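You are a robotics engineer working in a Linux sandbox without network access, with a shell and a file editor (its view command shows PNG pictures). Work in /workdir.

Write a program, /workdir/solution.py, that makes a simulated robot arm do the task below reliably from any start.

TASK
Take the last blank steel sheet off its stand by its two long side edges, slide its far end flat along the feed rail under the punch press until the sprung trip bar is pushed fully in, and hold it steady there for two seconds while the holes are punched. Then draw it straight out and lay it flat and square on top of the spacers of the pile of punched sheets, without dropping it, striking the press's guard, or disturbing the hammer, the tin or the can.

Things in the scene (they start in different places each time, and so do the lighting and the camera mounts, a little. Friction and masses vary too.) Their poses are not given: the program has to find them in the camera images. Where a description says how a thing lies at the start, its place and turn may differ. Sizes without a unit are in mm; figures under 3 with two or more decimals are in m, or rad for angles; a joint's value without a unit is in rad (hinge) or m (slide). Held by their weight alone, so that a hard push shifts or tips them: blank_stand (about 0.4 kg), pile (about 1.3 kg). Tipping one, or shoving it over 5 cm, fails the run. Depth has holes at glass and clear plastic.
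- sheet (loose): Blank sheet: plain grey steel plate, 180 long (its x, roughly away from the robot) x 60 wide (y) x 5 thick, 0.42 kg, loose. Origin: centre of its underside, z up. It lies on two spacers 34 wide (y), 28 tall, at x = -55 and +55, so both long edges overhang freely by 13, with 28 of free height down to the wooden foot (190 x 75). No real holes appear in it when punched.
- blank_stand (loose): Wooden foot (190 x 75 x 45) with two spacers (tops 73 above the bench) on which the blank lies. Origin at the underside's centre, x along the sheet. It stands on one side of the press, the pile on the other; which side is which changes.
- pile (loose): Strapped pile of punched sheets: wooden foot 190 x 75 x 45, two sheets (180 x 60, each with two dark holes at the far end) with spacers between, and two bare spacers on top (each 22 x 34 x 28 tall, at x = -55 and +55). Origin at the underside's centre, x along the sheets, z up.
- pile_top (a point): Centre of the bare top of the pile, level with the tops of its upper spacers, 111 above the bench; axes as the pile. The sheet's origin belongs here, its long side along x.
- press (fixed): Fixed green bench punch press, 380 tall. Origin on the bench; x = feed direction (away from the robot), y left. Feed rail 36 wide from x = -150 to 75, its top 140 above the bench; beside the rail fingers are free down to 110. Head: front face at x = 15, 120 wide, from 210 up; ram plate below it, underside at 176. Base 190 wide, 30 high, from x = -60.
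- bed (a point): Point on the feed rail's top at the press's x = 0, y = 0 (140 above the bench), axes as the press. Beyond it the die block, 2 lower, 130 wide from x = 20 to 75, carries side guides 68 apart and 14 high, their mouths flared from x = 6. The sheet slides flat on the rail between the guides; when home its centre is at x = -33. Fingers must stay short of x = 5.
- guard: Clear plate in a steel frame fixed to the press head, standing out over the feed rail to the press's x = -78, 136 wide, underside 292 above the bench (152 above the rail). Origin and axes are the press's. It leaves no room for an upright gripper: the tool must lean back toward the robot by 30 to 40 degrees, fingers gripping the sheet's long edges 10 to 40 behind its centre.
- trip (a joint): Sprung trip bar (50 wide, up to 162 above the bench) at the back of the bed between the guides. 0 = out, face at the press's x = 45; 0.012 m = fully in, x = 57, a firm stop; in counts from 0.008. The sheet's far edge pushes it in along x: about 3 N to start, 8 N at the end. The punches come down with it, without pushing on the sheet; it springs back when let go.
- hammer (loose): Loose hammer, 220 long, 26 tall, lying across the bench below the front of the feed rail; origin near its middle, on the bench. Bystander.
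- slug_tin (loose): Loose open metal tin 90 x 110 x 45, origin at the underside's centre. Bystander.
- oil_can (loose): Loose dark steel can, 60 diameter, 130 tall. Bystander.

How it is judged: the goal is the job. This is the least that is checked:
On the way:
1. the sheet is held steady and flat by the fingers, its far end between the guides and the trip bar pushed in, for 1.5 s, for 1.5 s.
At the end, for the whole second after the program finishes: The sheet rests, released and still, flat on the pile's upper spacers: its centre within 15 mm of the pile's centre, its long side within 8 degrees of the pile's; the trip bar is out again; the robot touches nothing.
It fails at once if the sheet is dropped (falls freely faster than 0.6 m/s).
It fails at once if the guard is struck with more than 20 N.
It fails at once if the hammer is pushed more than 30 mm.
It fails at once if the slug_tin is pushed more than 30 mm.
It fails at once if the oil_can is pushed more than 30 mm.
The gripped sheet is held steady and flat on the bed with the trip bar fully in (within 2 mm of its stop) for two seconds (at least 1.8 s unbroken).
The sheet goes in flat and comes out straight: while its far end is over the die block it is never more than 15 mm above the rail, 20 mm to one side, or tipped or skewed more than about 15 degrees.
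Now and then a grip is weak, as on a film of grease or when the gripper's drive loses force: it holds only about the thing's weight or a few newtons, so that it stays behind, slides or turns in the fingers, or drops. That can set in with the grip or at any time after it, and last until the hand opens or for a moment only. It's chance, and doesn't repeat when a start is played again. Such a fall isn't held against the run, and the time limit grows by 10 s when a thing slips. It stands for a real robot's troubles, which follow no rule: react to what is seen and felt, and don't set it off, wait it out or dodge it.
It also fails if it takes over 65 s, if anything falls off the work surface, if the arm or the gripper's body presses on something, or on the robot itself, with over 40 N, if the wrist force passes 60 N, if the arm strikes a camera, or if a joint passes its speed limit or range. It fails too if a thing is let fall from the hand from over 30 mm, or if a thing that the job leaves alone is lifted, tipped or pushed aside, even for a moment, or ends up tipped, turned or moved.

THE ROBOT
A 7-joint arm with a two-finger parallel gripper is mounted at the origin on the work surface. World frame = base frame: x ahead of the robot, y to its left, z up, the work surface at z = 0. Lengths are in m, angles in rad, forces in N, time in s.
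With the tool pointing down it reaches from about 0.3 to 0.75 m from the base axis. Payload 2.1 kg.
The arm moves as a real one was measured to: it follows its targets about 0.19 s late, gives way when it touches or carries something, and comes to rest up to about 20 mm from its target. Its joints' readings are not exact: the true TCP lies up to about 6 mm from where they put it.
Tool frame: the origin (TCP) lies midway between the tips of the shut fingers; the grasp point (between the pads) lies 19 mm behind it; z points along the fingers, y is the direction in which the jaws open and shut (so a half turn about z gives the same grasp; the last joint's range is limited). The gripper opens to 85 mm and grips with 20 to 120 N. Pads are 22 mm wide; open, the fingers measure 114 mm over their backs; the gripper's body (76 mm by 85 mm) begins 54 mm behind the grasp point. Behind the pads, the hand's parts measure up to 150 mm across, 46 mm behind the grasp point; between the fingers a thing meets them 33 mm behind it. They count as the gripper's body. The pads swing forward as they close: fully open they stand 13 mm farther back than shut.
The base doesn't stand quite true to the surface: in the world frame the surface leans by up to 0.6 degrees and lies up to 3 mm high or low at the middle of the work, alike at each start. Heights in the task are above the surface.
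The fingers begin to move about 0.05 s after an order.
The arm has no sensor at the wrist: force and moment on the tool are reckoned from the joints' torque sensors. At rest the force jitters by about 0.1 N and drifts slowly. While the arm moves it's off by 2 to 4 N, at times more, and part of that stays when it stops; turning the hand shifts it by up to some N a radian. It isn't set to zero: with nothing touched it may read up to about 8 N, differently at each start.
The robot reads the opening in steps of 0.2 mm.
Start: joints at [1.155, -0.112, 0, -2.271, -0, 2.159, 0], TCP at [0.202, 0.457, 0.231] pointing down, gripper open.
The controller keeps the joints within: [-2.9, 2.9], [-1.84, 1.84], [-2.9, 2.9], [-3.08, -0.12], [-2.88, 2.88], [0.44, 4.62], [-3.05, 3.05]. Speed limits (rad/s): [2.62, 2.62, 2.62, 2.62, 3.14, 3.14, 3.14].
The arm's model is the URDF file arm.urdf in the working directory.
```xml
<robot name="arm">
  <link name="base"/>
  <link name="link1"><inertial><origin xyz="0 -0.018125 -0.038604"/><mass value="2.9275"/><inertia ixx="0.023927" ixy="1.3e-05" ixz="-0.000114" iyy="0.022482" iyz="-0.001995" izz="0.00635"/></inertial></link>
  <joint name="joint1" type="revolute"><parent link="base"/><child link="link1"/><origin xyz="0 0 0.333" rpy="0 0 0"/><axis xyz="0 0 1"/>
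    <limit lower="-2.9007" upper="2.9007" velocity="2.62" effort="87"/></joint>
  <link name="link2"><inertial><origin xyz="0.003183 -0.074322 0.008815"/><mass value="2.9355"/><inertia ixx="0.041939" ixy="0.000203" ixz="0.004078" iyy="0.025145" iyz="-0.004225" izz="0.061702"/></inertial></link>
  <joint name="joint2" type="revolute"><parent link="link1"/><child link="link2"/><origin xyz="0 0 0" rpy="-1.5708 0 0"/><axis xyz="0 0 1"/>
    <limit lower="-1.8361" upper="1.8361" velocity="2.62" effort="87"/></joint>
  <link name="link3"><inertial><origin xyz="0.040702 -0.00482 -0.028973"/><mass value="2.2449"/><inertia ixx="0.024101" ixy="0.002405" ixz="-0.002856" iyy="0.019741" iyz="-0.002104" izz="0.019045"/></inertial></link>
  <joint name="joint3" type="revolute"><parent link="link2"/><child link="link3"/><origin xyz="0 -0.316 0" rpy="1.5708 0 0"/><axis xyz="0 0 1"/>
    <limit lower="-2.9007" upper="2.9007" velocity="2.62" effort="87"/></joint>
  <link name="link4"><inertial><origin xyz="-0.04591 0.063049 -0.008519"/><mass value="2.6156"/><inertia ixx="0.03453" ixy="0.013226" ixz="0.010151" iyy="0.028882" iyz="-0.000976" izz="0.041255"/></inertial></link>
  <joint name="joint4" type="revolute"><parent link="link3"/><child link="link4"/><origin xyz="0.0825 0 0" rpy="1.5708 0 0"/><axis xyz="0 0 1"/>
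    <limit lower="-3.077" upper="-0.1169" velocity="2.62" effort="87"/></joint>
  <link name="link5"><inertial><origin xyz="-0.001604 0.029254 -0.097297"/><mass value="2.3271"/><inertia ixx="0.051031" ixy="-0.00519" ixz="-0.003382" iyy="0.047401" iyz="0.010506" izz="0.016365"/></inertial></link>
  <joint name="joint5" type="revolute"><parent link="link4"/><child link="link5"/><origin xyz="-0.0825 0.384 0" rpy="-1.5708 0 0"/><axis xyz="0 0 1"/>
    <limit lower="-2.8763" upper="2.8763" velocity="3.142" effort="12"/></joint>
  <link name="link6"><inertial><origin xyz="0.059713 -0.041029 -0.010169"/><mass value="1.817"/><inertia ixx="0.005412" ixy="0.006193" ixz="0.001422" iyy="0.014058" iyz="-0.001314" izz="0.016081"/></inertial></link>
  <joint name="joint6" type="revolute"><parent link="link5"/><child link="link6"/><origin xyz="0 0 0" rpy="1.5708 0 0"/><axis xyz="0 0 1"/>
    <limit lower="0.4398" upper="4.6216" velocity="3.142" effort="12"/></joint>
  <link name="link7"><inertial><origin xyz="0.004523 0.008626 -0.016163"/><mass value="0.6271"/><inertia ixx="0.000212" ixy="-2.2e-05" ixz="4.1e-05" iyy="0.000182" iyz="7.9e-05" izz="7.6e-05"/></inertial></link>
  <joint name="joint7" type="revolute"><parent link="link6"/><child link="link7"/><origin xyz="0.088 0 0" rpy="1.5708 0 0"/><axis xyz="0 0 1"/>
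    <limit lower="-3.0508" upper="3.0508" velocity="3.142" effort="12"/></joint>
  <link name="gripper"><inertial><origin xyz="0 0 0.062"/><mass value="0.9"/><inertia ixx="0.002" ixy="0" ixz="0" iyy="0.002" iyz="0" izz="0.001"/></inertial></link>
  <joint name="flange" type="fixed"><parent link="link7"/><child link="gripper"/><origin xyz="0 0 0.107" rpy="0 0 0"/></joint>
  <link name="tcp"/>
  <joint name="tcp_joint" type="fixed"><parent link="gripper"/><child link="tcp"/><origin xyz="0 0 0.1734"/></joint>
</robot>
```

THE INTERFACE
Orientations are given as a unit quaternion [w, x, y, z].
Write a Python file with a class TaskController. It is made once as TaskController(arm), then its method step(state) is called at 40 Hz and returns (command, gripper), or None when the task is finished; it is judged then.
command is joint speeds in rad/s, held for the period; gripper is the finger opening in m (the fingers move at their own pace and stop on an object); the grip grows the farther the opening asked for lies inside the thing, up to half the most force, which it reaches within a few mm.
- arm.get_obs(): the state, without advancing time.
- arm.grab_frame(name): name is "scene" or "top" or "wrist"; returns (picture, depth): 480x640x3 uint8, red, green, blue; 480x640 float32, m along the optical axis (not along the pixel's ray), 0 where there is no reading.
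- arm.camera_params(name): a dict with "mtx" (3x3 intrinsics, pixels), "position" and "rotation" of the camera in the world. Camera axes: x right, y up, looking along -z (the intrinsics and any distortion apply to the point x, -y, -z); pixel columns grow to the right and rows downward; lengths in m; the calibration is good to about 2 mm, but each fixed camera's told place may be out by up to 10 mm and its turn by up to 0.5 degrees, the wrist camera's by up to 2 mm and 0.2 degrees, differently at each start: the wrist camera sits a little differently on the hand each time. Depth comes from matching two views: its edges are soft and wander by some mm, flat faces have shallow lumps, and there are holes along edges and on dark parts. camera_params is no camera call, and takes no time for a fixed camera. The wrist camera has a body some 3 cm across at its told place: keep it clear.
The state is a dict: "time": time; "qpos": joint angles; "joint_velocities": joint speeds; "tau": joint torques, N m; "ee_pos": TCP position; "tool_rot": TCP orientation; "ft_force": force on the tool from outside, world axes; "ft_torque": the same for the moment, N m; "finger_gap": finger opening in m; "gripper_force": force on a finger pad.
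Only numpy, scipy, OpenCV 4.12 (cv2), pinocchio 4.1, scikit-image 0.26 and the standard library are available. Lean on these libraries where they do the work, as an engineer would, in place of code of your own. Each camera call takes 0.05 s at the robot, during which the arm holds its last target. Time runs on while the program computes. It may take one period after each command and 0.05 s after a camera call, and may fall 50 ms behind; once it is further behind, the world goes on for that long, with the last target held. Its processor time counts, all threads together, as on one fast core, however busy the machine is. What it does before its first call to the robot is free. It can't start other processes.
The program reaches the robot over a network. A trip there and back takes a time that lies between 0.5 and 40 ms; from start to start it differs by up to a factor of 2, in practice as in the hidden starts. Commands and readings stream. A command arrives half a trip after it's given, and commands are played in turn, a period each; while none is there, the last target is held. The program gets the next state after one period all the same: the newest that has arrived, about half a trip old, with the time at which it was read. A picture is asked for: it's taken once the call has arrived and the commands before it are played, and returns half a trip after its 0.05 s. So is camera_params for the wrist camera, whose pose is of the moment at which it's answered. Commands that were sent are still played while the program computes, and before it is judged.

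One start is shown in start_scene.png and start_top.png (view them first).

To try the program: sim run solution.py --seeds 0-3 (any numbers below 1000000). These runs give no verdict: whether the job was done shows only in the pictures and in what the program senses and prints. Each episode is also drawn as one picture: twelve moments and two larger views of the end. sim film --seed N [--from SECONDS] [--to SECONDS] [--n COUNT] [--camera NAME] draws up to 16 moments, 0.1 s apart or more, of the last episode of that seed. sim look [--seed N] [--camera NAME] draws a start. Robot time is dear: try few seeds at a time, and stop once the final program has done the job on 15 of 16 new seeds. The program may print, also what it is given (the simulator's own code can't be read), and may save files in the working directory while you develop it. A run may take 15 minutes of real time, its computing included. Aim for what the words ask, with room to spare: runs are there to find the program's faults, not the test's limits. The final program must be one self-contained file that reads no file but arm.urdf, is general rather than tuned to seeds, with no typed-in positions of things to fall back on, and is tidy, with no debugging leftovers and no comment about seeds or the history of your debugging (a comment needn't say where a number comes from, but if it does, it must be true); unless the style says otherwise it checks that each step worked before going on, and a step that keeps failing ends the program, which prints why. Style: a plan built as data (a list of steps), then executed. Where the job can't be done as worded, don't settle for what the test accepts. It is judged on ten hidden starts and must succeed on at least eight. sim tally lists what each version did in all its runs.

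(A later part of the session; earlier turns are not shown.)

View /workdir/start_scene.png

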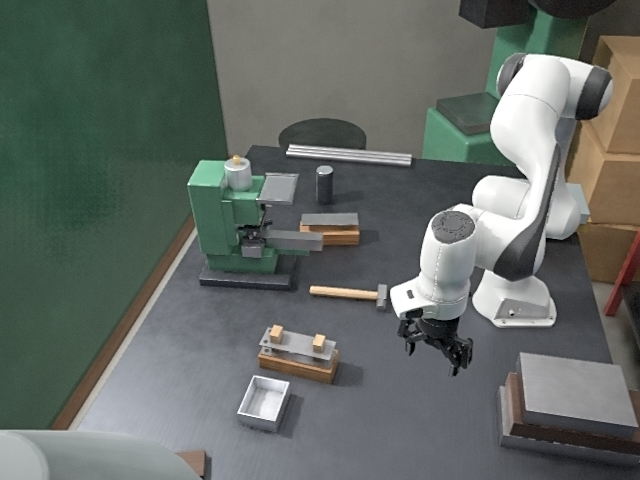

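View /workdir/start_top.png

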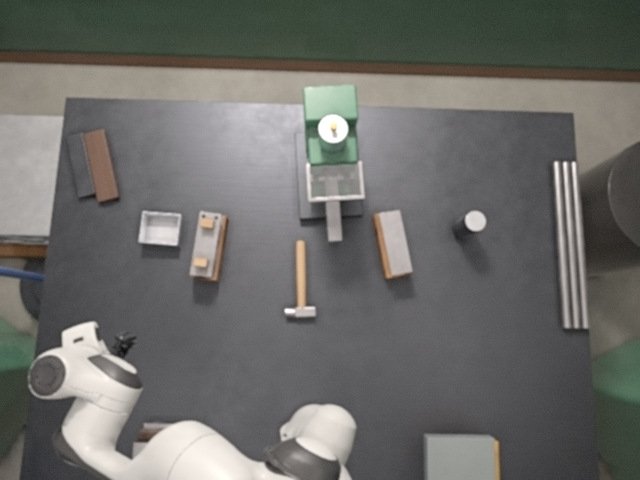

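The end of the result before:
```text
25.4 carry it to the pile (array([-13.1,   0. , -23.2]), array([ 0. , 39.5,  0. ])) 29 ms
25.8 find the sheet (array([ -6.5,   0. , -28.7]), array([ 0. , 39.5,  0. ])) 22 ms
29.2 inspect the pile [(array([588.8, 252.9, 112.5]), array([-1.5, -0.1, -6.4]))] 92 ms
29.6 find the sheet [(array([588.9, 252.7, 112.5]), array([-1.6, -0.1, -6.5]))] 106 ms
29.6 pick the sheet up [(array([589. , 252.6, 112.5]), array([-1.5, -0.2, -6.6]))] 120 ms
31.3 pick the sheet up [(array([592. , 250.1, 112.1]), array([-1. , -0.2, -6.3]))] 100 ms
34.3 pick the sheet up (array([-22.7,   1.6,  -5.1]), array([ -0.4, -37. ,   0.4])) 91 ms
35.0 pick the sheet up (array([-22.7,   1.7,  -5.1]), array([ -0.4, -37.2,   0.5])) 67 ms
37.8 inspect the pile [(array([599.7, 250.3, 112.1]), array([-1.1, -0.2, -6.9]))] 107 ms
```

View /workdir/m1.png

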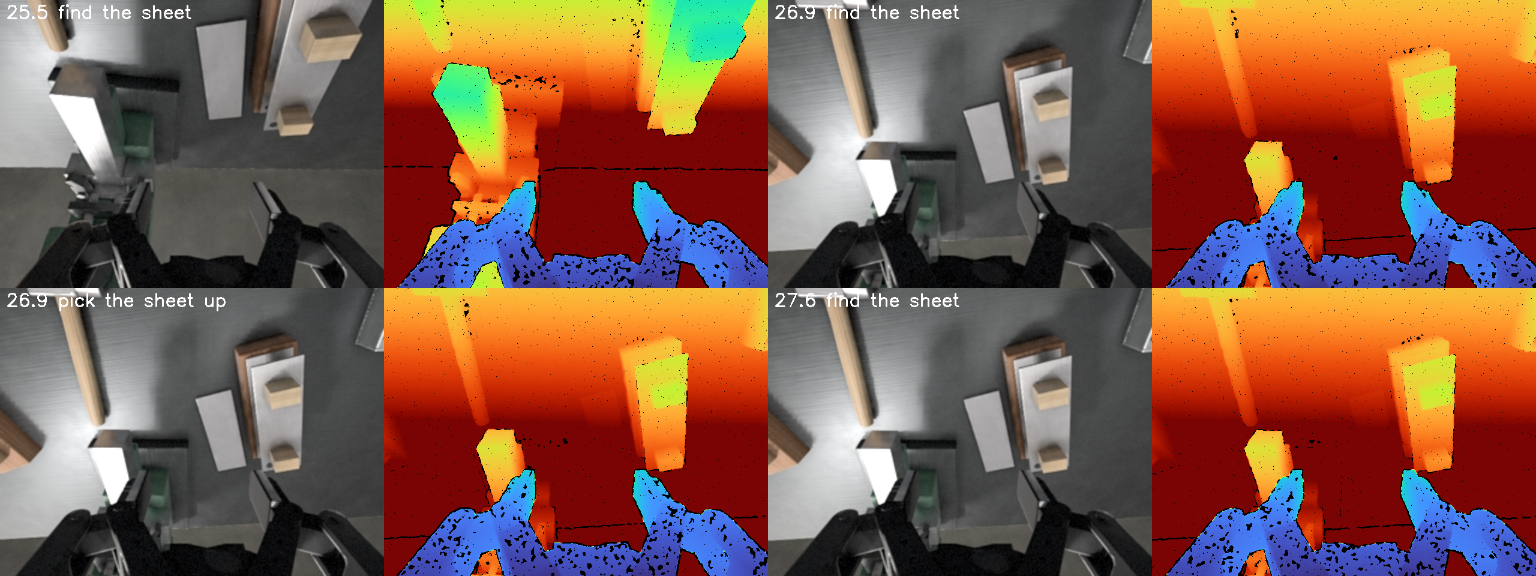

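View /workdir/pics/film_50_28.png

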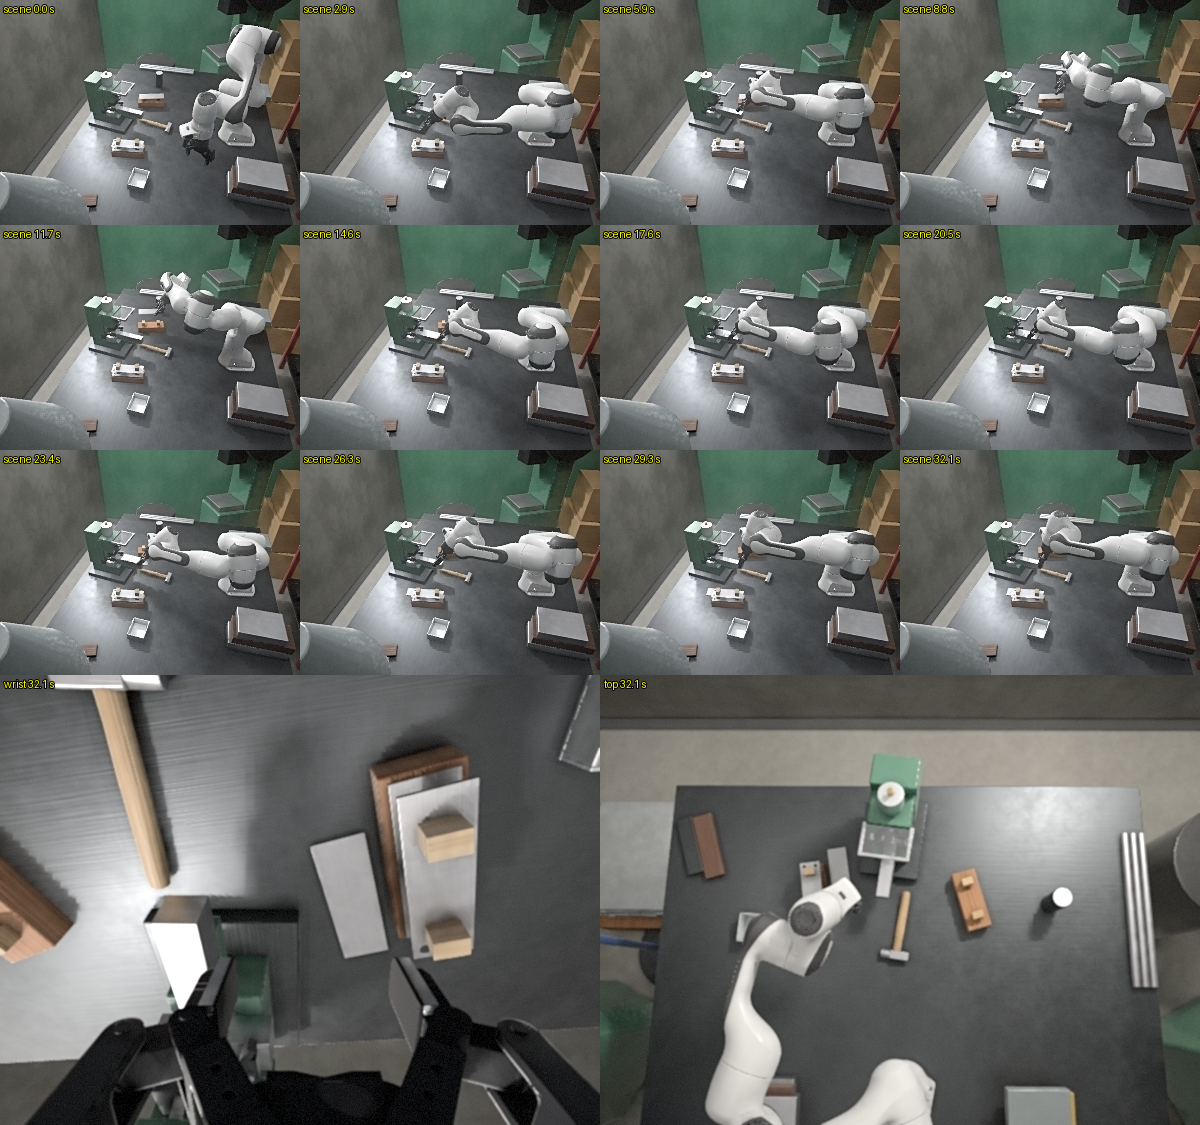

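```bash
cd /workdir; cat solution.py | head -470
```

```bash
cd /workdir; tail -n +471 solution.py; awk 'length>120{print FILENAME": "FNR" "length}' solution.py
```

```text
"""Feed a blank steel sheet into a bench punch press, then stack it on the pile.

The job is a list of steps (PLAN, at the end of the file). Each step is a generator that
yields once per control period and raises Fault when its check fails. After a fault the
program finds out where the sheet is and goes on with the matching list in RECOVERY.

Units are m, rad, N and s. Poses are pinocchio SE3 in the world frame unless named otherwise.
"""
from collections import Counter, deque, namedtuple
from contextlib import suppress
from itertools import product

import cv2
import numpy as np
import pinocchio as pin
from scipy import ndimage
from scipy.interpolate import CubicSpline

DT = 0.025

# The things. The "bed" frame lies on the rail's top at the press's origin.
SHEET_LENGTH, SHEET_WIDTH, SHEET_THICKNESS = 0.180, 0.060, 0.005
SHEET_WEIGHT = 0.42 * 9.81
STAND_HEIGHT, PILE_HEIGHT, SPACER_HEIGHT, SPACER_X = 0.073, 0.111, 0.028, 0.055
FOOT_LENGTH, FOOT_WIDTH = 0.190, 0.075
RAIL_HEIGHT, RAIL_WIDTH, RAIL_FRONT = 0.140, 0.036, 0.150
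HOME_X = -0.033         # the sheet's centre on the bed with the trip bar at its stop
TRIP_TRAVEL = 0.012
ENTRY_X = -0.103        # the sheet's centre on the bed with its far end short of the guides
PRESS_BOXES = np.array([            # lowest and highest corners, bed frame
    [(-0.078, -0.068, 0.152), (0.015, 0.068, 0.165)],       # guard
    [(0.015, -0.065, -0.140), (0.200, 0.065, 0.240)],       # die block, head and column
    [(-0.150, -0.018, -0.030), (0.075, 0.018, 0.000)]])     # rail

# The grip.
LEAN = np.radians(37)
GRIP_BEHIND = 0.027     # from the sheet's centre
PAD_DEPTH = 0.020       # how far behind the TCP the sheet crosses the pads
OPEN, LOOSE, SHUT = 0.071, 0.0594, 0.045        # LOOSE still holds the sheet, but lets it be turned
HAND_BOXES = np.array([             # lowest and highest corners, tool frame, with the fingers OPEN
    [(-0.016, -0.055, -0.050), (0.016, -0.035, -0.010)],    # the fingers
    [(-0.016, 0.035, -0.050), (0.016, 0.055, -0.010)],
    [(-0.020, -0.075, -0.120), (0.020, 0.075, -0.046)],     # their links
    [(-0.105, -0.047, -0.175), (0.042, 0.047, -0.110)]])    # the body and the camera

# The job.
HOVER = 0.085           # carrying height over a support: clears a sheet that has tipped in the fingers
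STOP_FORCE = 3.0        # a rise in force, without motion, that tells the trip bar's stop from its spring
HOLD_TIME = 2.3
BUMP_FORCE = 16.0
MAX_FAILURES = 3        # of any one step


class Fault(Exception):
    """A step's check failed."""


def require(condition, reason):
    if not condition:
        raise Fault(reason)


# ---------------------------------------------------------------------------- geometry

def pose(x=0.0, y=0.0, z=0.0, yaw=0.0, pitch=0.0, roll=0.0):
    return pin.SE3(pin.rpy.rpyToMatrix(roll, pitch, yaw), np.array([x, y, z], float))


def raised(frame, height):
    return pose(z=height) * frame


def yaw_of(frame):
    return np.arctan2(frame.rotation[1, 0], frame.rotation[0, 0])


def tilt_of(frame):
    return np.arccos(np.clip(frame.rotation[2, 2], -1, 1))


def pose_error(goal, frame):
    """The shift and the turn, in world axes, that take frame to goal."""
    return np.r_[goal.translation - frame.translation, pin.log3(goal.rotation @ frame.rotation.T)]


def local(points, frame):
    return (points - frame.translation.astype(np.float32)) @ frame.rotation.astype(np.float32)


def grip_pose(behind, lean, depth):
    """The tool in the frame of the sheet that it holds."""
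    return pose(-behind, 0, SHEET_THICKNESS / 2, pitch=-lean, roll=np.pi) * pose(z=depth)


GRIP = grip_pose(GRIP_BEHIND, LEAN, PAD_DEPTH)


# ---------------------------------------------------------------------------- vision

EDGE_LOSS = 0.0005      # soft depth edges shrink a face a little


class Camera:
    def __init__(self, arm, name):
        self.arm, self.name = arm, name
        params = arm.camera_params(name)
        mtx = params["mtx"]
        rows, cols = np.mgrid[:480, :640]
        self.rays = np.dstack([(cols - mtx[0, 2]) / mtx[0, 0], (mtx[1, 2] - rows) / mtx[1, 1],
                               -np.ones(rows.shape)]).astype(np.float32)
        self.told_pose = pin.SE3(pin.Quaternion(*params["rotation"]).normalized().matrix(),
                                 np.asarray(params["position"], float))

    def cloud(self, camera_pose):
        """An image of points; pixels without a reading are NaN."""
        depth = self.arm.grab_frame(self.name)[1]
        points = self.rays * np.where(depth > 0, depth, np.float32(np.nan))[..., None]
        return cv2.transform(points, camera_pose.homogeneous[:3])


def in_box(points, *half_sizes):
    return np.logical_and.reduce([abs(points[..., i]) < h for i, h in enumerate(half_sizes)])


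def fit_plane(points, frame, tolerances):
    """Lift and tip frame onto the plane that most of the points lie in."""
    require(len(points) > 50, "no flat face in sight")
    p = local(points, frame).astype(float)
    design = np.c_[p[:, :2], np.ones(len(p))]
    plane = np.array([0, 0, np.median(p[:, 2])])
    for tolerance in tolerances:
        near = abs(design @ plane - p[:, 2]) < tolerance
        plane = np.linalg.lstsq(design[near], p[near, 2], rcond=None)[0]
    turn = pin.Quaternion.FromTwoVectors(np.array([0, 0, 1.0]), np.r_[-plane[:2], 1])
    return frame * pin.SE3(turn.matrix(), np.array([0, 0, plane[2]]))


def bounding_rectangle(points):
    """Centre, length, width and heading (away from the robot) of points seen along z."""
    centre, (length, width), angle = cv2.minAreaRect(np.ascontiguousarray(points[:, :2], np.float32))
    if length < width:
        length, width, angle = width, length, angle + 90
    return np.array(centre), length, width, np.radians((angle + 90) % 180 - 90)


def regions(mask, min_pixels):
    labels, _ = ndimage.label(mask)
    sizes = np.bincount(labels.ravel())
    return [labels == i for i in np.flatnonzero(sizes >= min_pixels) if i > 0]


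def survey_bench(cloud):
    """Rough poses of the stand's top, the bed and the pile's top, from the overhead cloud."""
    ahead = in_box(local(cloud, pose(x=0.62)), 0.32, 0.55)
    bench = fit_plane(cloud[ahead & (abs(cloud[..., 2]) < 0.04)][::7], pose(), (0.02, 0.01, 0.006))
    height = cv2.medianBlur(np.where(ahead, local(cloud, bench)[..., 2], 0).astype(np.float32), 3)

    def layer(low, high, min_pixels):
        mask = ndimage.binary_opening((height > low) & (height < high), np.ones((3, 3)))
        return regions(mask & ahead, min_pixels)

    heads = layer(0.27, 0.42, 1000)
    require(heads, "the press is not in sight")
    head = np.median(cloud[max(heads, key=np.sum)][:, :2], axis=0)
    rails = []
    for region in layer(RAIL_HEIGHT - 0.015, RAIL_HEIGHT + 0.015, 100):
        centre, length, width, _ = bounding_rectangle(cloud[region])
        if length > 0.065 and width < 0.048 and np.linalg.norm(head - centre) < 0.27:
            dx, dy = head - centre
            rails.append(pose(*centre, RAIL_HEIGHT, np.arctan2(dy, dx)) * pose(RAIL_FRONT - length / 2))
    require(len(rails) == 1, "the feed rail is not in sight")

    stacks = []
    for region in layer(STAND_HEIGHT - 0.008, PILE_HEIGHT + 0.012, 500):
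        centre, length, width, yaw = bounding_rectangle(cloud[region])
        if abs(length - SHEET_LENGTH) < 0.03 and abs(width - SHEET_WIDTH) < 0.025:
            stacks.append((np.percentile(height[region], 95), pose(*centre, yaw=yaw)))
    require(len(stacks) == 2, "the stand and the pile are not both in sight")
    (_, stand), (_, pile) = sorted(stacks, key=lambda stack: stack[0])
    return {"stand": raised(stand, STAND_HEIGHT), "bed": rails[0], "pile": raised(pile, PILE_HEIGHT)}


def fit_plate(cloud, guess, length, width):
    """The pose of a rectangular top face near guess, from its plane, long edges and near end."""
    slice_length = 0.006
    seeds = in_box(local(cloud, guess), length / 2, width / 2 + 0.02, 0.015)
    frame = fit_plane(cloud[seeds][::5], guess, (0.006, 0.003, 0.0015))
    flat = in_box(local(cloud, frame), length / 2 + 0.05, width / 2 + 0.05, 0.0015).astype(np.uint8)
    kernel = np.ones((3, 3), np.uint8)
    flat &= cv2.morphologyEx(cv2.morphologyEx(flat, cv2.MORPH_CLOSE, kernel), cv2.MORPH_OPEN, kernel)
    faces = regions(flat, 1000)
    require(faces, "no flat face in sight")
    points = cloud[max(faces, key=lambda face: (face & seeds).sum())]
    frame = fit_plane(points[::5], frame, (0.005,))
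    slices = np.arange(1, int(length / slice_length) - 1)
    for _ in range(2):
        x, y, _ = local(points, frame).T
        start = np.percentile(x, 0.2)
        labels = ((x - start) / slice_length).astype(int)
        right, left = ndimage.extrema(y, labels, slices)[:2]
        whole = abs(left - right - width + 0.002) < 0.004
        require(whole.sum() >= len(slices) / 3, "the face in sight has the wrong outline")
        slope, offset = np.polyfit(start + (slices[whole] + 0.5) * slice_length, (left + right)[whole] / 2, 1)
        frame = frame * pose(y=offset, yaw=np.arctan(slope))
    x, y, _ = local(points, frame).T
    near_end = np.median(ndimage.minimum(x, (10 * (y / width + 0.5)).astype(int), np.arange(2, 8)))
    return frame * pose(near_end - EDGE_LOSS + length / 2)


def fit_sheet(cloud, guess):
    top = pose(z=SHEET_THICKNESS)
    return fit_plate(cloud, guess * top, SHEET_LENGTH, SHEET_WIDTH) * top.inverse()


def fit_bed(cloud, guess):
    middle = pose(-RAIL_FRONT / 2)
    return fit_plate(cloud, guess * middle, RAIL_FRONT, RAIL_WIDTH) * middle.inverse()


def fit_empty_stand(cloud, guess):
    below = pose(z=-SPACER_HEIGHT)
    return fit_plate(cloud, guess * below, FOOT_LENGTH, FOOT_WIDTH) * below.inverse()


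def fit_pile(cloud, guess):
    below = pose(z=-SPACER_HEIGHT)
    top = fit_plate(cloud, guess * below, SHEET_LENGTH, SHEET_WIDTH) * below.inverse()
    for x in (-SPACER_X, SPACER_X):
        require(in_box(local(cloud, top * pose(x)), 0.011, 0.017, 0.003).sum() > 100,
                "the pile's spacers are not in sight")
    return top


def along_edges(p):
    """Which points lie where a sheet overhangs the rail or the spacers, short of the pads."""
    return abs(abs(p[..., 1]) - 0.0235) < 0.0025


def fit_sheet_on(cloud, support):
    """The pose of a sheet that lies about straight on a support, however far along it."""
    p = local(cloud, support * pose(z=SHEET_THICKNESS))
    x = p[along_edges(p) & in_box(p, 0.22, 0.03, 0.003), 0]
    require(len(x) > 200, "no sheet lies there")
    return fit_sheet(cloud, support * pose(np.percentile(x, 1) + SHEET_LENGTH / 2))


def fit_held_sheet(cloud, camera):
    """The pose of the sheet between the pads, however it has turned; all in the tool frame."""
    pads = pose(z=-PAD_DEPTH)
    p = local(cloud, pads)
    palm = (p[..., 2] < -0.028) & (abs(p[..., 0]) < 0.028)
    p = p[along_edges(p) & in_box(p, 0.15, 0.03, 0.15) & ~palm]
    leans = np.radians(np.arange(-30, 85, 1.5))
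    offsets = np.linspace(-0.026, 0.026, 53)
    heights = np.outer(np.sin(leans), p[:, 0]) - np.outer(np.cos(leans), p[:, 2])
    votes = np.array([np.convolve(np.histogram(h, 53, (-0.0265, 0.0265))[0], np.ones(3), "same") for h in heights])
    votes *= 1 - 8 * abs(offsets)
    require(votes.max() > 50, "the sheet is not in sight between the fingers")
    row, column = np.unravel_index(votes.argmax(), votes.shape)
    face = pads * pose(pitch=-leans[row], roll=np.pi).inverse() * pose(z=offsets[column])
    x, _, z = local(p, pads.inverse() * face).T
    near_end, far_end = np.percentile(x[abs(z) < 0.003], (1, 99.7))
    camera_height = face.actInv(camera.translation)[2]
    if camera_height < -0.015:      # tipped so far that the underside shows and the near end is in the palm
        return face * pose(far_end - SHEET_LENGTH / 2)
    seen_at = np.interp(camera_height, (-0.01, 0.01), (0, SHEET_THICKNESS))
    sheet = face * pose(near_end + SHEET_LENGTH / 2, 0, -seen_at)
    if camera_height > 0.035:
        with suppress(Fault):
            return fit_sheet(cloud, sheet)
    return sheet


def short_of_home(cloud, sheet):
    """How far a sheet on the rail is from home, by the length of rail that shows behind it."""
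    p = local(cloud, sheet * pose(-SHEET_LENGTH / 2 - 0.03))
    on_rail = ndimage.binary_opening(in_box(p, 0.03, 0.010, 0.0015), np.ones((3, 3)))
    require(on_rail.sum() > 500, "the rail is not in sight behind the sheet")
    rail_front = np.percentile(p[on_rail, 0], 0.2) - SHEET_LENGTH / 2 - 0.03 - EDGE_LOSS
    return HOME_X + RAIL_FRONT + rail_front


def find_sheets(cloud, camera):
    """The poses of all flat faces in sight that have the sheet's outline."""
    nearness = -1 / local(cloud, camera)[..., 2]        # linear in the pixels across a plane
    valid = np.isfinite(nearness).astype(np.float32)
    fine, coarse = (cv2.GaussianBlur(np.nan_to_num(nearness), (0, 0), sigma)
                    / (cv2.GaussianBlur(valid, (0, 0), sigma) + 1e-6) for sigma in (1.5, 3.0))
    edges = cv2.dilate((abs(fine - coarse) > 0.0004 * fine ** 2).astype(np.uint8), np.ones((5, 5)))
    sheets = []
    for region in regions(edges == 0, 1500):
        points = cloud[region & (valid > 0)][::3]
        if len(points) < 300:
            continue
        frame = fit_plane(points, pose(*points.mean(axis=0)), (0.1, 0.005))
        centre, length, width, yaw = bounding_rectangle(local(points, frame))
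        if SHEET_LENGTH - 0.03 < length < SHEET_LENGTH + 0.005 and 0.03 < width < SHEET_WIDTH + 0.003:
            with suppress(Fault):
                sheets.append(fit_sheet(cloud, frame * pose(*centre, -SHEET_THICKNESS, yaw)))
    return sheets


def room_for_hand(cloud, seen_from, tool):
    """Whether the hand fits in at a tool pose, by a cloud that was taken with the tool at seen_from."""
    cloud = cloud[::2, ::2]
    own = in_box(local(cloud, seen_from * pose(z=-0.08)), 0.035, 0.085, 0.085)
    p = local(cloud, tool)
    inside = np.logical_or.reduce([((p > low) & (p < high)).all(axis=-1) for low, high in HAND_BOXES])
    return not ndimage.binary_erosion(inside & ~ndimage.binary_dilation(own, iterations=3), np.ones((2, 3))).any()


# ---------------------------------------------------------------------------- the arm

class Kinematics:
    """With the elbow up, the leaned tool sits at a singularity; so the elbow is kept out to a side."""

    ELBOW_LEFT = np.array([1.2 - np.pi, -1.25, np.pi - 1.4, -2.4, 1.8, 2.3, -1.3])
    MIRROR = np.array([-1, 1, -1, 1, -1, 1, -1])
    BALLS = [       # joint, centre, radius: a rough hull of the forearm and the hand
        (5, (0, 0, -0.22), 0.06), (5, (0, 0.03, -0.16), 0.05), (5, (0, 0.07, -0.10), 0.04),
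        (5, (0, 0.08, -0.05), 0.045), (5, (0, 0.075, 0), 0.055), (6, (0, 0, 0), 0.055),
        (6, (0.088, 0.03, 0), 0.05), (6, (0.088, -0.01, 0), 0.05), (7, (0, 0, 0.07), 0.046),
        (7, (0.052, 0.052, 0.085), 0.026), (7, (0, 0, 0.13), 0.043), (7, (0, 0, 0.18), 0.043)]

    def __init__(self):
        self.model = pin.buildModelFromUrdf("arm.urdf")
        self.data = self.model.createData()
        self.tcp = self.model.getFrameId("tcp")

    def tool(self, q):
        pin.framesForwardKinematics(self.model, self.data, q)
        return self.data.oMf[self.tcp].copy()

    def jacobian(self, q, frame="tcp"):
        return pin.computeFrameJacobian(self.model, self.data, q, self.model.getFrameId(frame),
                                        pin.LOCAL_WORLD_ALIGNED)

    def solve(self, goal, q, elbow_pull=0.0):
        """Joints near q for the tool at goal, the elbow drawn part of the way to its usual height."""
        step = np.zeros(7)
        step[1] = min(elbow_pull, 1) * (self.ELBOW_LEFT[1] - q[1])
        for _ in range(40):
            jac = self.jacobian(q)
            error = pose_error(goal, self.tool(q))
            step += jac.T @ np.linalg.solve(jac @ jac.T + 1e-5 * np.eye(6), error - jac @ step)
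            size = abs(step).max()
            q, step = q + step * 0.3 / max(size, 0.3), np.zeros(7)
            if size < 1e-5:
                break
        inside = (q > self.model.lowerPositionLimit + 0.06) & (q < self.model.upperPositionLimit - 0.06)
        require(size < 1e-3 and inside.all(), "a pose is out of reach")
        return q

    def posture(self, goal, elbow_left):
        q = self.ELBOW_LEFT * (1 if elbow_left else self.MIRROR)
        q[0] += np.arctan2(goal.translation[1], goal.translation[0])
        for _ in range(4):
            q = self.solve(goal, q, 1)
        return q

    def clearance(self, q, bed):
        """The least distance between the arm and the press."""
        pin.forwardKinematics(self.model, self.data, q)
        centres = np.array([bed.actInv(self.data.oMi[j].act(np.array(c, float))) for j, c, _ in self.BALLS])
        gaps = [np.linalg.norm(centres - np.clip(centres, *box), axis=1) for box in PRESS_BOXES]
        return (np.array(gaps) - [radius for *_, radius in self.BALLS]).min()

    def inertial_torque(self, q, velocity, acceleration):
        return (pin.rnea(self.model, self.data, q, velocity, acceleration).copy()
                - pin.computeGeneralizedGravity(self.model, self.data, q))


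class Servo:
    """Makes the soft, sticky arm follow a joint reference.

    The arm acts as a spring and damper between its target and its joints. The torque that the
    reference needs is turned into a lead of the target, and an integrated wrench does the rest.
    """

    JOINT_SPRING = np.diag([40.0, 30, 50, 25, 35, 25, 10])
    FLANGE_SPRING = np.diag([400.0, 400, 400, 15, 15, 15])
    JOINT_DAMPER = np.diag([4.4, 6.8, 5.4, 5.2, 3.2, 2.0, 0.95])
    FLANGE_DAMPER = np.diag([37.0, 37, 37, 2, 2, 2])
    ROTOR_INERTIA = np.array([0.18, 0.12, 0.15, 0.10, 0.05, 0.05, 0.05])
    FRICTION = np.array([0.75, 0.7, 0.75, 0.85, 0.65, 0.7, 0.38])
    DELAY = 4                   # periods
    PROPORTIONAL_GAIN = 0.7
    INTEGRAL_GAIN = 3.0         # 1/s
    DERIVATIVE_GAIN = 0.06      # s
    DEAD_BAND = np.repeat([0.0003, 0.002], 3)
    WRENCH_LIMIT = np.repeat([30.0, 6.0], 3)

    def __init__(self, kinematics, q):
        self.kin = kinematics
        self.q, self.target = q.copy(), q.copy()
        self.history = deque([q.copy()] * (self.DELAY + 1), maxlen=self.DELAY + 1)
        self.sliding = np.zeros(7)      # the way each joint last moved, -1 to 1
        self.wrench = np.zeros(6)
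        self.free_wrench = np.zeros(6)  # the wrench when the arm last came to rest in the air
        self.load = np.zeros(6)         # the wrench that carries the sheet
        self.error = np.zeros(6)
        self.steer = np.eye(6)          # picks the part of the error that is corrected

    def command(self, measured, measured_velocity):
        q, (before, last) = self.q, list(self.history)[-2:]
        velocity = (q - last) / DT
        acceleration = np.clip((q - 2 * last + before) / DT ** 2, -6, 6)
        self.history.append(q.copy())
        self.sliding = np.clip(self.sliding + (q - last) / 0.001, -1, 1)

        jac, flange = self.kin.jacobian(q), self.kin.jacobian(q, "gripper")
        give = np.linalg.inv(self.JOINT_SPRING + flange.T @ self.FLANGE_SPRING @ flange)
        stiffness = self.steer @ np.linalg.solve(jac @ give @ jac.T, self.steer)
        self.error = pose_error(self.kin.tool(self.history[0]), self.kin.tool(measured))
        error = self.error - np.clip(self.error, -self.DEAD_BAND, self.DEAD_BAND)
        error_rate = jac @ ((self.history[1] - self.history[0]) / DT - measured_velocity)
        self.wrench = np.clip(self.wrench + self.INTEGRAL_GAIN * DT * stiffness @ error,
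                              -self.WRENCH_LIMIT, self.WRENCH_LIMIT)
        correction = stiffness @ (self.PROPORTIONAL_GAIN * error + self.DERIVATIVE_GAIN * error_rate)
        torque = (self.kin.inertial_torque(q, velocity, acceleration) + self.ROTOR_INERTIA * acceleration
                  + (self.JOINT_DAMPER + flange.T @ self.FLANGE_DAMPER @ flange) @ velocity
                  + self.FRICTION * self.sliding
                  + jac.T @ (self.wrench + self.load + correction))

        model = self.kin.model
        goal = np.clip(q + give @ torque, model.lowerPositionLimit + 0.02, model.upperPositionLimit - 0.02)
        speed = (goal - self.target) / DT
        speed /= max(1, (abs(speed) / (0.8 * model.velocityLimit)).max())
        self.target = self.target + speed * DT
        return speed

    def stop_at(self, q):
        self.q = q.copy()
        self.history.extend([self.q] * len(self.history))

    def let_up(self, q):
        """Stop where the arm is, and drop the force that has built up against an obstacle."""
        self.stop_at(q)
        self.wrench = self.free_wrench.copy()

    def freeze(self, q):
        """Stop where the arm is, keep up the present force, and correct nothing more."""
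        self.stop_at(q)
        self.sliding = np.zeros(7)
        self.steer = np.zeros((6, 6))

    def yield_along(self, *directions):
        """Leave the position along these perpendicular directions to what the sheet touches."""
        self.steer = np.eye(6)
        for direction in directions:
            self.steer[:3, :3] -= np.outer(direction, direction)


def ease(u):
    u = np.clip(u, 0, 1)
    return u ** 3 * (10 - 15 * u + 6 * u * u)


def timed(knots, duration):
    """Joints for each period along evenly timed knots, slowed where a joint would be too fast."""
    top_speeds = np.array([1.4, 1.0, 1.4, 1.4, 1.6, 1.6, 1.6])
    gaps = np.maximum(duration / (len(knots) - 1), abs(np.diff(knots, axis=0) / top_speeds).max(axis=1))
    times = np.r_[0, np.cumsum(ndimage.gaussian_filter1d(ndimage.maximum_filter1d(gaps, 3), 2))]
    return CubicSpline(times, knots, bc_type="clamped")(np.linspace(0, times[-1], int(times[-1] / DT) + 2)[1:])


def plan_path(kin, q, waypoints, acceleration):
    """Joints for each period along straight legs with rounded corners."""
    start = previous = kin.tool(q)
    legs, end, last_duration = [], 0.0, 0.0
```

```text
    for waypoint in waypoints:
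        move = pose_error(waypoint, previous)
        length = np.linalg.norm(move * (1, 1, 1, 0.2, 0.2, 0.2))
        duration = max(np.sqrt(5.8 * length / acceleration), 0.2)
        begin = end - 0.45 * min(duration, last_duration)
        legs.append((move, begin, duration))
        previous, end, last_duration = waypoint, begin + duration, duration
    knots, previous = [q], start
    for time in np.linspace(0, end, int(end / 0.06) + 3)[1:]:
        goal = start
        for move, begin, duration in legs:
            part = move * ease((time - begin) / duration)
            goal = pin.SE3(pin.exp3(part[3:]) @ goal.rotation, goal.translation + part[:3])
        knots.append(kin.solve(goal, knots[-1], 12 * np.linalg.norm(goal.translation - previous.translation)))
        previous = goal
    return timed(knots, end)


def plan_swing(kin, start, goal):
    """Joints for each period from one posture to another, the TCP kept on a straight line."""
    first, last = kin.tool(start).translation, kin.tool(goal).translation
    fractions = ease(np.linspace(0, 1, 25))
    knots = start + np.outer(fractions, goal - start)
    for _ in range(12):
        knots[1:-1] = ndimage.gaussian_filter1d(knots, 1, axis=0, mode="nearest")[1:-1]
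        for q, fraction in zip(knots, fractions):
            q += np.linalg.pinv(kin.jacobian(q)[:3]) @ (first + fraction * (last - first) - kin.tool(q).translation)
    return timed(knots, 1.6)


# ---------------------------------------------------------------------------- the job

class Job:
    """What the program knows of the bench, and the actions that the plan is made of."""

    VIEWS = {       # the tool in the frame of what it looks at: near to where it will work
        "stand": pose(-0.035, 0, 0.062, pitch=-LEAN, roll=np.pi),
        "pile": pose(-0.045, 0, 0.060, pitch=-LEAN, roll=np.pi),
        "bed": pose(-0.125, 0, 0.040, pitch=-LEAN, roll=np.pi)}

    def __init__(self, arm, kinematics, state):
        self.arm, self.kin, self.state = arm, kinematics, state
        self.servo = Servo(self.kin, np.array(state["qpos"]))
        self.wrist = Camera(arm, "wrist")
        self.mount = self.tool().inverse() * self.wrist.told_pose
        self.forces = deque([np.array(state["ft_force"])], maxlen=12)
        self.opening = OPEN
        self.places = {}        # the tops of the stand and of the pile, and the bed
        self.sheet = None       # the sheet, when last seen lying free
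        self.held = None        # the sheet in the tool frame, while it is gripped
        self.handled = False    # whether the fingers have been at the sheet
        self.punched = False
        self.slide_force = 0.0  # the force reading along the rail short of the trip bar

    # ---- senses

    def sense(self, state):
        self.state = state
        self.forces.append(np.array(state["ft_force"]))

    def tool(self):
        return self.kin.tool(np.array(self.state["qpos"]))

    def reference(self):
        return self.kin.tool(self.servo.q)

    def force(self, periods=4):
        return np.mean(list(self.forces)[-periods:], axis=0)

    def push(self, periods=4):
        """The force with which the sheet is pushed into the press."""
        return -self.force(periods) @ self.places["bed"].rotation[:, 0] - self.slide_force

    def gripping(self):
        return abs(self.state["finger_gap"] - SHEET_WIDTH) < 0.005

    def spot(self, place):
        """Where the sheet is laid down on a place."""
        return self.places[place] * pose(ENTRY_X if place == "bed" else 0)

    def on_bed(self):
        """The held sheet in the bed's frame."""
        return self.places["bed"].inverse() * self.tool() * self.held

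    def lies_on(self, place, sheet):
        off = self.places[place].inverse() * sheet
        x, y, z = off.translation
        flat = abs(z) < 0.003 and tilt_of(off) < np.radians(3)
        skew = np.degrees(abs(yaw_of(off)))
        if place == "pile":
            return flat and np.hypot(x, y) < 0.009 and skew < 4
        return flat and abs(y) < 0.012 and skew < 12 and (-0.135 < x < -0.025 if place == "bed" else abs(x) < 0.03)

    def wrist_cloud(self):
        return self.wrist.cloud(self.tool() * self.mount)

    def see_held(self):
        return fit_held_sheet(self.wrist.cloud(self.mount), self.mount)

    def check_grip(self):
        """Look whether the sheet still sits in the fingers as it did at the last look."""
        seen = self.see_held()
        slid = np.linalg.norm(self.held.inverse().translation - seen.inverse().translation)
        turned = np.degrees(tilt_of(self.held.inverse() * seen))
        require(slid < 0.003 and turned < 2.5,
                f"the sheet has slid {1000 * slid:.0f} mm and turned {turned:.0f} degrees in the fingers")
        self.held = seen

    # ---- motions

    def tick(self):
        yield
        require(self.held is None or self.gripping(), "the sheet has left the fingers")

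    def pause(self, duration):
        for _ in range(round(duration / DT)):
            yield from self.tick()

    def follow(self, path, until=None):
        """Play a joint path; stop early, and return True, once until() holds."""
        room = [self.kin.clearance(q, self.places["bed"]) for q in path[::6]]
        require(min(room) > min(0.005, room[0] - 0.002), "the way leads too near the press")
        start_force = self.force()
        for q in path:
            self.servo.q = q
            yield from self.tick()
            if until is not None and until():
                return True
            require(np.linalg.norm(self.force() - start_force) < BUMP_FORCE, "the hand has bumped into something")
        return False

    def move(self, *waypoints, acceleration=0.8):
        yield from self.follow(plan_path(self.kin, self.servo.q, waypoints, acceleration))

    def creep(self, shift, speed, until):
        """Move at an even, slow speed; returns whether until() came true."""
        start, path = self.reference(), [self.servo.q]
        travel = np.cumsum(ease(np.arange(1, np.linalg.norm(shift) / speed / DT + 5) / 8))
        for fraction in travel / travel[-1]:
            path.append(self.kin.solve(pose(*(shift * fraction)) * start, path[-1]))
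        return (yield from self.follow(path[1:] + path[-1:] * 16, until))

    def settle(self, tolerance=0.003):
        """Wait until the tool has come to rest at its reference."""
        yield from self.pause(Servo.DELAY * DT)
        for _ in range(round(1.2 / DT)):
            error = self.servo.steer @ self.servo.error
            speed = self.kin.jacobian(self.servo.q) @ self.state["joint_velocities"]
            if (np.linalg.norm(error[:3]) < tolerance and np.linalg.norm(error[3:]) < 8 * tolerance
                    and np.linalg.norm(speed[:3]) < 0.005):
                break
            yield from self.tick()
        require(np.linalg.norm(error[:3]) < 0.005, "the arm does not reach its goal")
        self.servo.free_wrench = self.servo.wrench.copy()

    def travel(self, goal):
        """Go to a tool pose and stop there; any way across the bench passes in front of the guard."""
        bed = self.places["bed"]
        ends = [bed.inverse() * self.reference(), bed.inverse() * goal]
        waypoints = []
        if abs(ends[0].translation[1] - ends[1].translation[1]) > 0.06:
            for end in ends:
                x, y, z = end.translation
                lane = -0.205 + 0.145 * end.rotation[0, 2]      # an upright hand keeps farther off
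                corner = np.array([min(x, lane), y, max(z, HOVER - 0.015)])
                if np.linalg.norm(corner - end.translation) > 0.02:
                    waypoints.append(bed * pin.SE3(end.rotation, corner))
        yield from self.move(*waypoints, goal)
        yield from self.settle()

    def bear_weight(self, bearing):
        force = np.array([0, 0, SHEET_WEIGHT if bearing else 0])
        lever = self.tool().rotation @ self.held.translation if bearing else np.zeros(3)
        self.servo.load = np.r_[force, np.cross(lever, force)]

    def touch_down(self, goal):
        """Sink to goal, and a little past it, until something pushes back; returns whether it did."""
        start_force = self.force()[2]
        drop = self.reference().translation[2] - goal.translation[2] + 0.005
        return (yield from self.creep(np.array([0, 0, -drop]), 0.018, lambda: self.force()[2] - start_force > 3.5))

    def rest_on_support(self):
        """Leave the held sheet's weight, and its height, to what it lies on."""
        self.servo.let_up(np.array(self.state["qpos"]))
        self.bear_weight(False)
        self.servo.yield_along(np.array([0, 0, 1.0]))

    def close_fingers(self):
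        """Close, slowly over the last millimetres, and look how the sheet sits in the fingers."""
        self.handled = True
        for opening in np.linspace(SHEET_WIDTH + 0.008, SHEET_WIDTH - 0.002, round(0.45 / DT)):
            self.opening = opening
            yield
        self.opening = SHUT
        yield from self.pause(0.25)
        require(self.gripping(), "the fingers did not close on the sheet")
        self.held = self.see_held()

    def open_fingers(self):
        self.held, self.opening = None, OPEN
        self.bear_weight(False)
        self.servo.yield_along()
        for _ in range(round(1.5 / DT)):
            yield
            if self.state["finger_gap"] > OPEN - 0.002:
                return
        raise Fault("the fingers did not open")

    # ---- the steps of the plan

    def survey(self):
        yield
        top = Camera(self.arm, "top")
        self.places = survey_bench(top.cloud(top.told_pose))

    def swing_out(self):
        """Put the elbow out on the side that keeps the wrist clear of the press."""
        bed = self.places["bed"]
        work = [self.places[place] * tool for place in ("stand", "pile") for tool in (GRIP, self.VIEWS[place])]
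        left, right = (min(self.kin.clearance(self.kin.posture(tool, side), bed) for tool in work)
                       for side in (True, False))
        side = np.sign(bed.actInv(self.tool().translation)[1])
        staging = bed * pose(-0.14, 0.24 * side, 0.09, pitch=-LEAN, roll=np.pi)
        goal = self.kin.posture(staging, elbow_left=left > min(right, 0.05))
        yield from self.follow(plan_swing(self.kin, self.servo.q, goal))

    def look_at(self, place, fit):
        yield from self.travel(self.places[place] * self.VIEWS[place])
        self.places[place] = fit(self.wrist_cloud(), self.places[place])

    def look_at_blank(self):
        yield from self.travel(self.places["stand"] * self.VIEWS["stand"])
        cloud = self.wrist_cloud()
        self.sheet = fit_sheet(cloud, self.places["stand"])
        if not self.handled:
            self.places["stand"] = self.sheet
        return None if room_for_hand(cloud, self.tool(), self.sheet * GRIP) else "hemmed in"

    def grip(self):
        goal = self.sheet * GRIP
        above = max(self.tool().translation[2] - goal.translation[2], 0) * 0.6
        yield from self.move(raised(goal, above), goal, acceleration=0.4)
        yield from self.settle(0.001)
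        yield from self.close_fingers()
        off = self.held * GRIP
        require(np.linalg.norm(off.translation) < 0.008 and tilt_of(off) < np.radians(3), "the sheet is gripped askew")

    def lift(self):
        self.bear_weight(True)
        self.servo.yield_along()
        yield from self.move(raised(self.reference(), 0.018), acceleration=0.4)
        yield from self.settle()
        self.check_grip()

    def carry_to(self, place):
        yield from self.travel(raised(self.spot(place), HOVER) * self.held.inverse())
        self.check_grip()

    def lay_on(self, place):
        goal = self.spot(place) * self.held.inverse()
        yield from self.move(raised(goal, 0.005), acceleration=0.5)
        yield from self.settle(0.0015)
        require((yield from self.touch_down(goal)), "nothing is felt under the sheet")
        self.rest_on_support()
        yield from self.pause(0.1)
        self.check_grip()

    def slide_to(self, x):
        """Slide the sheet, straight on the rail, until its centre is at x."""
        bed = self.places["bed"]
        now, _, z = bed.actInv((self.reference() * self.held).translation)
        yield from self.move(*(bed * pose(at, 0, z) * self.held.inverse() for at in (now, x)), acceleration=0.2)

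    def feed(self):
        """Slide the sheet up to the trip bar, and push that in until its stop is felt."""
        yield from self.slide_to(HOME_X - TRIP_TRAVEL - 0.004)
        self.slide_force += self.push(8)
        trace = []

        def at_stop():
            x = self.on_bed().translation[0]
            require(x < HOME_X + 0.004, "the fingers slide along the sheet")
            trace.append((x, self.push()))
            before = max((force for at, force in trace if at < x - 0.0007), default=np.inf)
            return x > HOME_X - 0.004 and self.push() > max(before, 5) + STOP_FORCE

        along = self.places["bed"].rotation[:, 0]
        felt = yield from self.creep(along * (TRIP_TRAVEL + 0.009), 0.012, at_stop)
        require(felt, "the trip bar's stop is not felt")
        # Leaning on the stop makes the arm chatter: only balance the spring, and let friction do the rest.
        self.servo.freeze(np.array(self.state["qpos"]))
        for _ in range(3):
            yield from self.pause(0.6)
            if np.std(np.array(self.forces) @ along) < 1.0:
                break
            self.servo.wrench[:3] -= 1.5 * along

    def hold(self):
        start, start_push = self.on_bed(), self.push(8)
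        require(tilt_of(start) < np.radians(3), "the sheet does not lie flat on the bed")
        for _ in range(round(HOLD_TIME / DT)):
            yield from self.tick()
            moved = np.linalg.norm(self.on_bed().translation - start.translation)
            require(moved < 0.001 and self.push(12) > start_push - 3, "the sheet gives way while it is held")
        cloud = self.wrist.cloud(self.mount)
        self.held = fit_held_sheet(cloud, self.mount)
        short = short_of_home(cloud, self.held)
        require(short < 0.0015, f"the sheet is {1000 * short:.1f} mm short of home")
        self.punched = True

    def draw_out(self):
        self.rest_on_support()
        yield from self.slide_to(ENTRY_X)
        yield from self.settle()
        self.check_grip()

    def let_go(self):
        yield from self.open_fingers()
        here = self.reference()
        yield from self.move(raised(here, 0.035), raised(here, 0.06) * pose(z=-0.015))
        yield from self.settle()

    def inspect_pile(self):
        yield
        self.sheet = fit_sheet(self.wrist_cloud(), self.places["pile"])
        require(self.lies_on("pile", self.sheet), "the sheet does not lie square on the pile")
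        off = self.places["pile"].inverse() * self.sheet
        print(f"The sheet lies on the pile, {1000 * np.linalg.norm(off.translation[:2]):.1f} mm "
              f"and {abs(np.degrees(yaw_of(off))):.1f} degrees off.")

    # ---- the steps of recovery

    def take_stock(self):
        """Stop, and find out where the sheet is; returns the words for it that RECOVERY uses."""
        self.servo.let_up(np.array(self.state["qpos"]))
        self.servo.yield_along()
        self.held = None
        yield from self.pause(0.3)
        wanted = ("bed", "pile" if self.punched else "stand")
        place = min(wanted, key=lambda name: abs(self.places[name].actInv(self.tool().translation)[1]))
        if self.opening < SHEET_WIDTH and self.gripping():
            with suppress(Fault):
                self.held = self.see_held()
                return ("on " if self.lies_on(place, self.tool() * self.held) else "over ") + place
        yield from self.open_fingers()
        try:
            self.sheet = fit_sheet_on(self.wrist_cloud(), self.places[place])
        except Fault:
            yield from self.search()
        return next(("on " + name for name in wanted if self.lies_on(name, self.sheet)), "astray")

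    def search(self):
        """Look down on the bench, first where the sheet was lost, then to either side."""
        bed, pile = self.places["bed"], self.places["pile"]
        lost_y = bed.actInv(self.tool().translation)[1]
        yield from self.move(raised(self.reference(), 0.025))
        for x, y, lean in ((-0.19, 0, 0.3), (-0.14, 0, 0.55), (-0.19, 0.13, 0.3), (-0.19, -0.13, 0.3)):
            yield from self.travel(bed * pose(x, np.clip(lost_y + y, -0.35, 0.35), 0.09, pitch=-lean, roll=np.pi))
            for sheet in find_sheets(self.wrist_cloud(), self.tool() * self.mount):
                off = pile.actInv(sheet.translation)
                if np.hypot(*off[:2]) > 0.04 or off[2] > -0.015:        # not one of the pile's own
                    self.sheet = sheet
                    return
        raise Fault("the sheet is nowhere in sight")

    def stand_in(self):
        """Let the pile's top serve as the stand: it is higher, and on the other side of the press."""
        yield
        require(self.places["stand"] is not self.places["pile"], "there is no room for the hand on the pile either")
        self.places["stand"] = self.places["pile"]

    def check_stand(self):
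        """A falling sheet may have shifted the stand; if the stand is hidden, its old pose stays."""
        yield
        with suppress(Fault):
            stand = fit_empty_stand(self.wrist_cloud(), self.places["stand"])
            if 0.005 < np.linalg.norm(stand.translation - self.places["stand"].translation) < 0.04:
                self.places["stand"] = stand

    def regrip_on_rail(self):
        """Take the sheet off the trip bar, open the hand, and grip afresh where it lies."""
        bed = self.places["bed"]
        if self.held is not None:
            back = max(self.on_bed().translation[0] - (HOME_X - TRIP_TRAVEL - 0.002), 0)
            yield from self.move(pose(*(-back * bed.rotation[:, 0])) * self.reference(), acceleration=0.4)
            yield from self.open_fingers()
        else:
            yield from self.travel(bed * self.VIEWS["bed"])
        yield from self.settle()
        self.sheet = fit_sheet_on(self.wrist_cloud(), bed)
        yield from self.grip()
        self.rest_on_support()

    def set_down(self, place):
        """Lay down a sheet that sits anyhow in the fingers; the support turns back one that has tipped."""
        pivot = self.held.actInv(np.array([0, 0, -PAD_DEPTH]))
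        lean = np.arctan2(self.held.rotation[2, 0], -self.held.rotation[2, 2])
        tipped = lean - np.clip(lean, -0.1, LEAN + 0.05)
        level = self.held * pose(*pivot, pitch=-tipped) * pose(*-pivot)
        goal = self.spot(place) * level.inverse()
        self.bear_weight(True)
        if np.linalg.norm((goal.translation - self.tool().translation)[:2]) > 0.03:
            yield from self.move(raised(self.reference(), 0.02))
            yield from self.travel(raised(goal, HOVER))
        above = raised(goal, 0.005 + 0.12 * abs(np.sin(tipped)))
        yield from self.move(above, acceleration=0.5)
        if tipped:
            self.opening = LOOSE
            yield from self.move(raised(goal, 0.001), acceleration=0.2)
        yield from self.touch_down(goal)
        self.rest_on_support()
        self.held = level

    def shallow_grip(self, cloud):
        """A grip with the fingertips, on a sheet that may lie flat on the bench, that the hand has room for."""
        require(tilt_of(self.sheet) < np.radians(40), "the sheet stands too steep to be picked up")
        for lean, behind, turn in product((0, 0.25, 0.5), (0, 0.02, -0.02, 0.04, -0.04), (0, np.pi)):
            tips_back = 0.007 - 0.011 * np.tan(lean) + SHEET_THICKNESS / 2 / np.cos(lean)
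            tool = self.sheet * pose(yaw=turn) * grip_pose(behind, lean, tips_back)
            try:
                path = plan_path(self.kin, self.servo.q, [raised(tool, 0.14), tool], 5.0)
            except Fault:
                continue
            if (room_for_hand(cloud, self.tool(), tool)
                    and min(self.kin.clearance(q, self.places["bed"]) for q in path[::3]) > 0.008):
                return self.sheet * pose(yaw=turn), grip_pose(behind, lean, tips_back)
        raise Fault("the sheet lies where the hand cannot get at it")

    def pick_up(self):
        self.sheet, grip = self.shallow_grip(self.wrist_cloud())
        yield from self.move(raised(self.sheet * grip, 0.14), raised(self.sheet * grip, 0.06))
        yield from self.settle()
        self.sheet = fit_sheet(self.wrist_cloud(), self.sheet)
        goal = self.sheet * grip
        yield from self.move(goal * pose(z=-0.03), goal * pose(z=-0.007), acceleration=0.5)
        yield from self.settle(0.0015)
        if (yield from self.touch_down(goal)):
            self.servo.let_up(np.array(self.state["qpos"]))
            yield from self.move(raised(self.reference(), 0.002))       # the pads swing forward as they close
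        yield from self.close_fingers()
        yield from self.lift()
        clear_height = self.places["pile"].translation[2] + 0.025
        yield from self.move(raised(self.reference(), max(clear_height - self.tool().translation[2], 0)))


# ---------------------------------------------------------------------------- the plan

Step = namedtuple("Step", "name action args", defaults=[()])

LOOK = [
    Step("survey the bench", Job.survey),
    Step("swing the elbow out", Job.swing_out),
    Step("look at the pile", Job.look_at, ("pile", fit_pile)),
    Step("look at the press", Job.look_at, ("bed", fit_bed))]
FETCH = [
    Step("look at the blank", Job.look_at_blank),
    Step("grip the sheet", Job.grip),
    Step("lift it off the stand", Job.lift),
    Step("carry it to the press", Job.carry_to, ("bed",)),
    Step("lay it on the rail", Job.lay_on, ("bed",))]
PUNCH = [
    Step("feed it home", Job.feed),
    Step("hold it for the punch", Job.hold)]
STACK = [
    Step("draw it out", Job.draw_out),
    Step("lift it off the rail", Job.lift),
    Step("carry it to the pile", Job.carry_to, ("pile",)),
    Step("lay it on the pile", Job.lay_on, ("pile",))]
FINISH = [
    Step("let go", Job.let_go),
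    Step("inspect the pile", Job.inspect_pile)]

PLAN = LOOK + FETCH + PUNCH + STACK + FINISH

LET_GO = [Step("let go on the stand", Job.let_go)]
REGRIP = [Step("grip afresh on the rail", Job.regrip_on_rail)]
STAND_IN = [Step("use the pile as a stand", Job.stand_in)]
CHECK_STAND = [Step("check the stand", Job.check_stand)]
PICK_UP = [Step("pick the sheet up", Job.pick_up)]
TO_STAND, TO_RAIL, TO_PILE = ([Step(f"set it down on the {place}", Job.set_down, (place,))]
                              for place in ("stand", "bed", "pile"))

RECOVERY = {        # (where the sheet is, whether it is punched): the rest of the job
    ("on stand", False): LET_GO + FETCH + PUNCH + STACK + FINISH,
    ("over stand", False): TO_STAND + LET_GO + FETCH + PUNCH + STACK + FINISH,
    ("astray", False): CHECK_STAND + PICK_UP + TO_STAND + LET_GO + FETCH + PUNCH + STACK + FINISH,
    ("hemmed in", False): STAND_IN + PICK_UP + TO_STAND + LET_GO + FETCH + PUNCH + STACK + FINISH,
    ("on bed", False): REGRIP + PUNCH + STACK + FINISH,
    ("over bed", False): TO_RAIL + REGRIP + PUNCH + STACK + FINISH,
    ("on bed", True): REGRIP + STACK + FINISH,
    ("over bed", True): TO_RAIL + REGRIP + STACK + FINISH,
    ("on pile", True): FINISH,
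    ("over pile", True): TO_PILE + FINISH,
    ("astray", True): PICK_UP + TO_PILE + FINISH}
TAKE_STOCK = Step("find the sheet", Job.take_stock)


def execute(job, plan):
    steps, failures = list(plan), Counter()
    while steps:
        step = steps.pop(0)
        try:
            situation = yield from step.action(job, *step.args)
        except Fault as fault:
            print(f"{job.state['time']:.1f} s, {step.name}: {fault}")
            failures[step.name] += 1
            if failures[step.name] >= MAX_FAILURES:
                print(f"Giving up: '{step.name}' has failed {MAX_FAILURES} times.")
                return
            steps = [TAKE_STOCK] if job.handled else [step] + steps
        else:
            if situation is not None:
                print(f"{job.state['time']:.1f} s, the sheet is {situation}")
                steps = list(RECOVERY[situation, job.punched])


class TaskController:
    def __init__(self, arm):
        kinematics = Kinematics()
        self.job = Job(arm, kinematics, arm.get_obs())
        self.program = execute(self.job, PLAN)

    def step(self, state):
        self.job.sense(state)
        try:
            next(self.program)
        except StopIteration:
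            return None
        return self.job.servo.command(np.array(state["qpos"]), state["joint_velocities"]), self.job.opening
```

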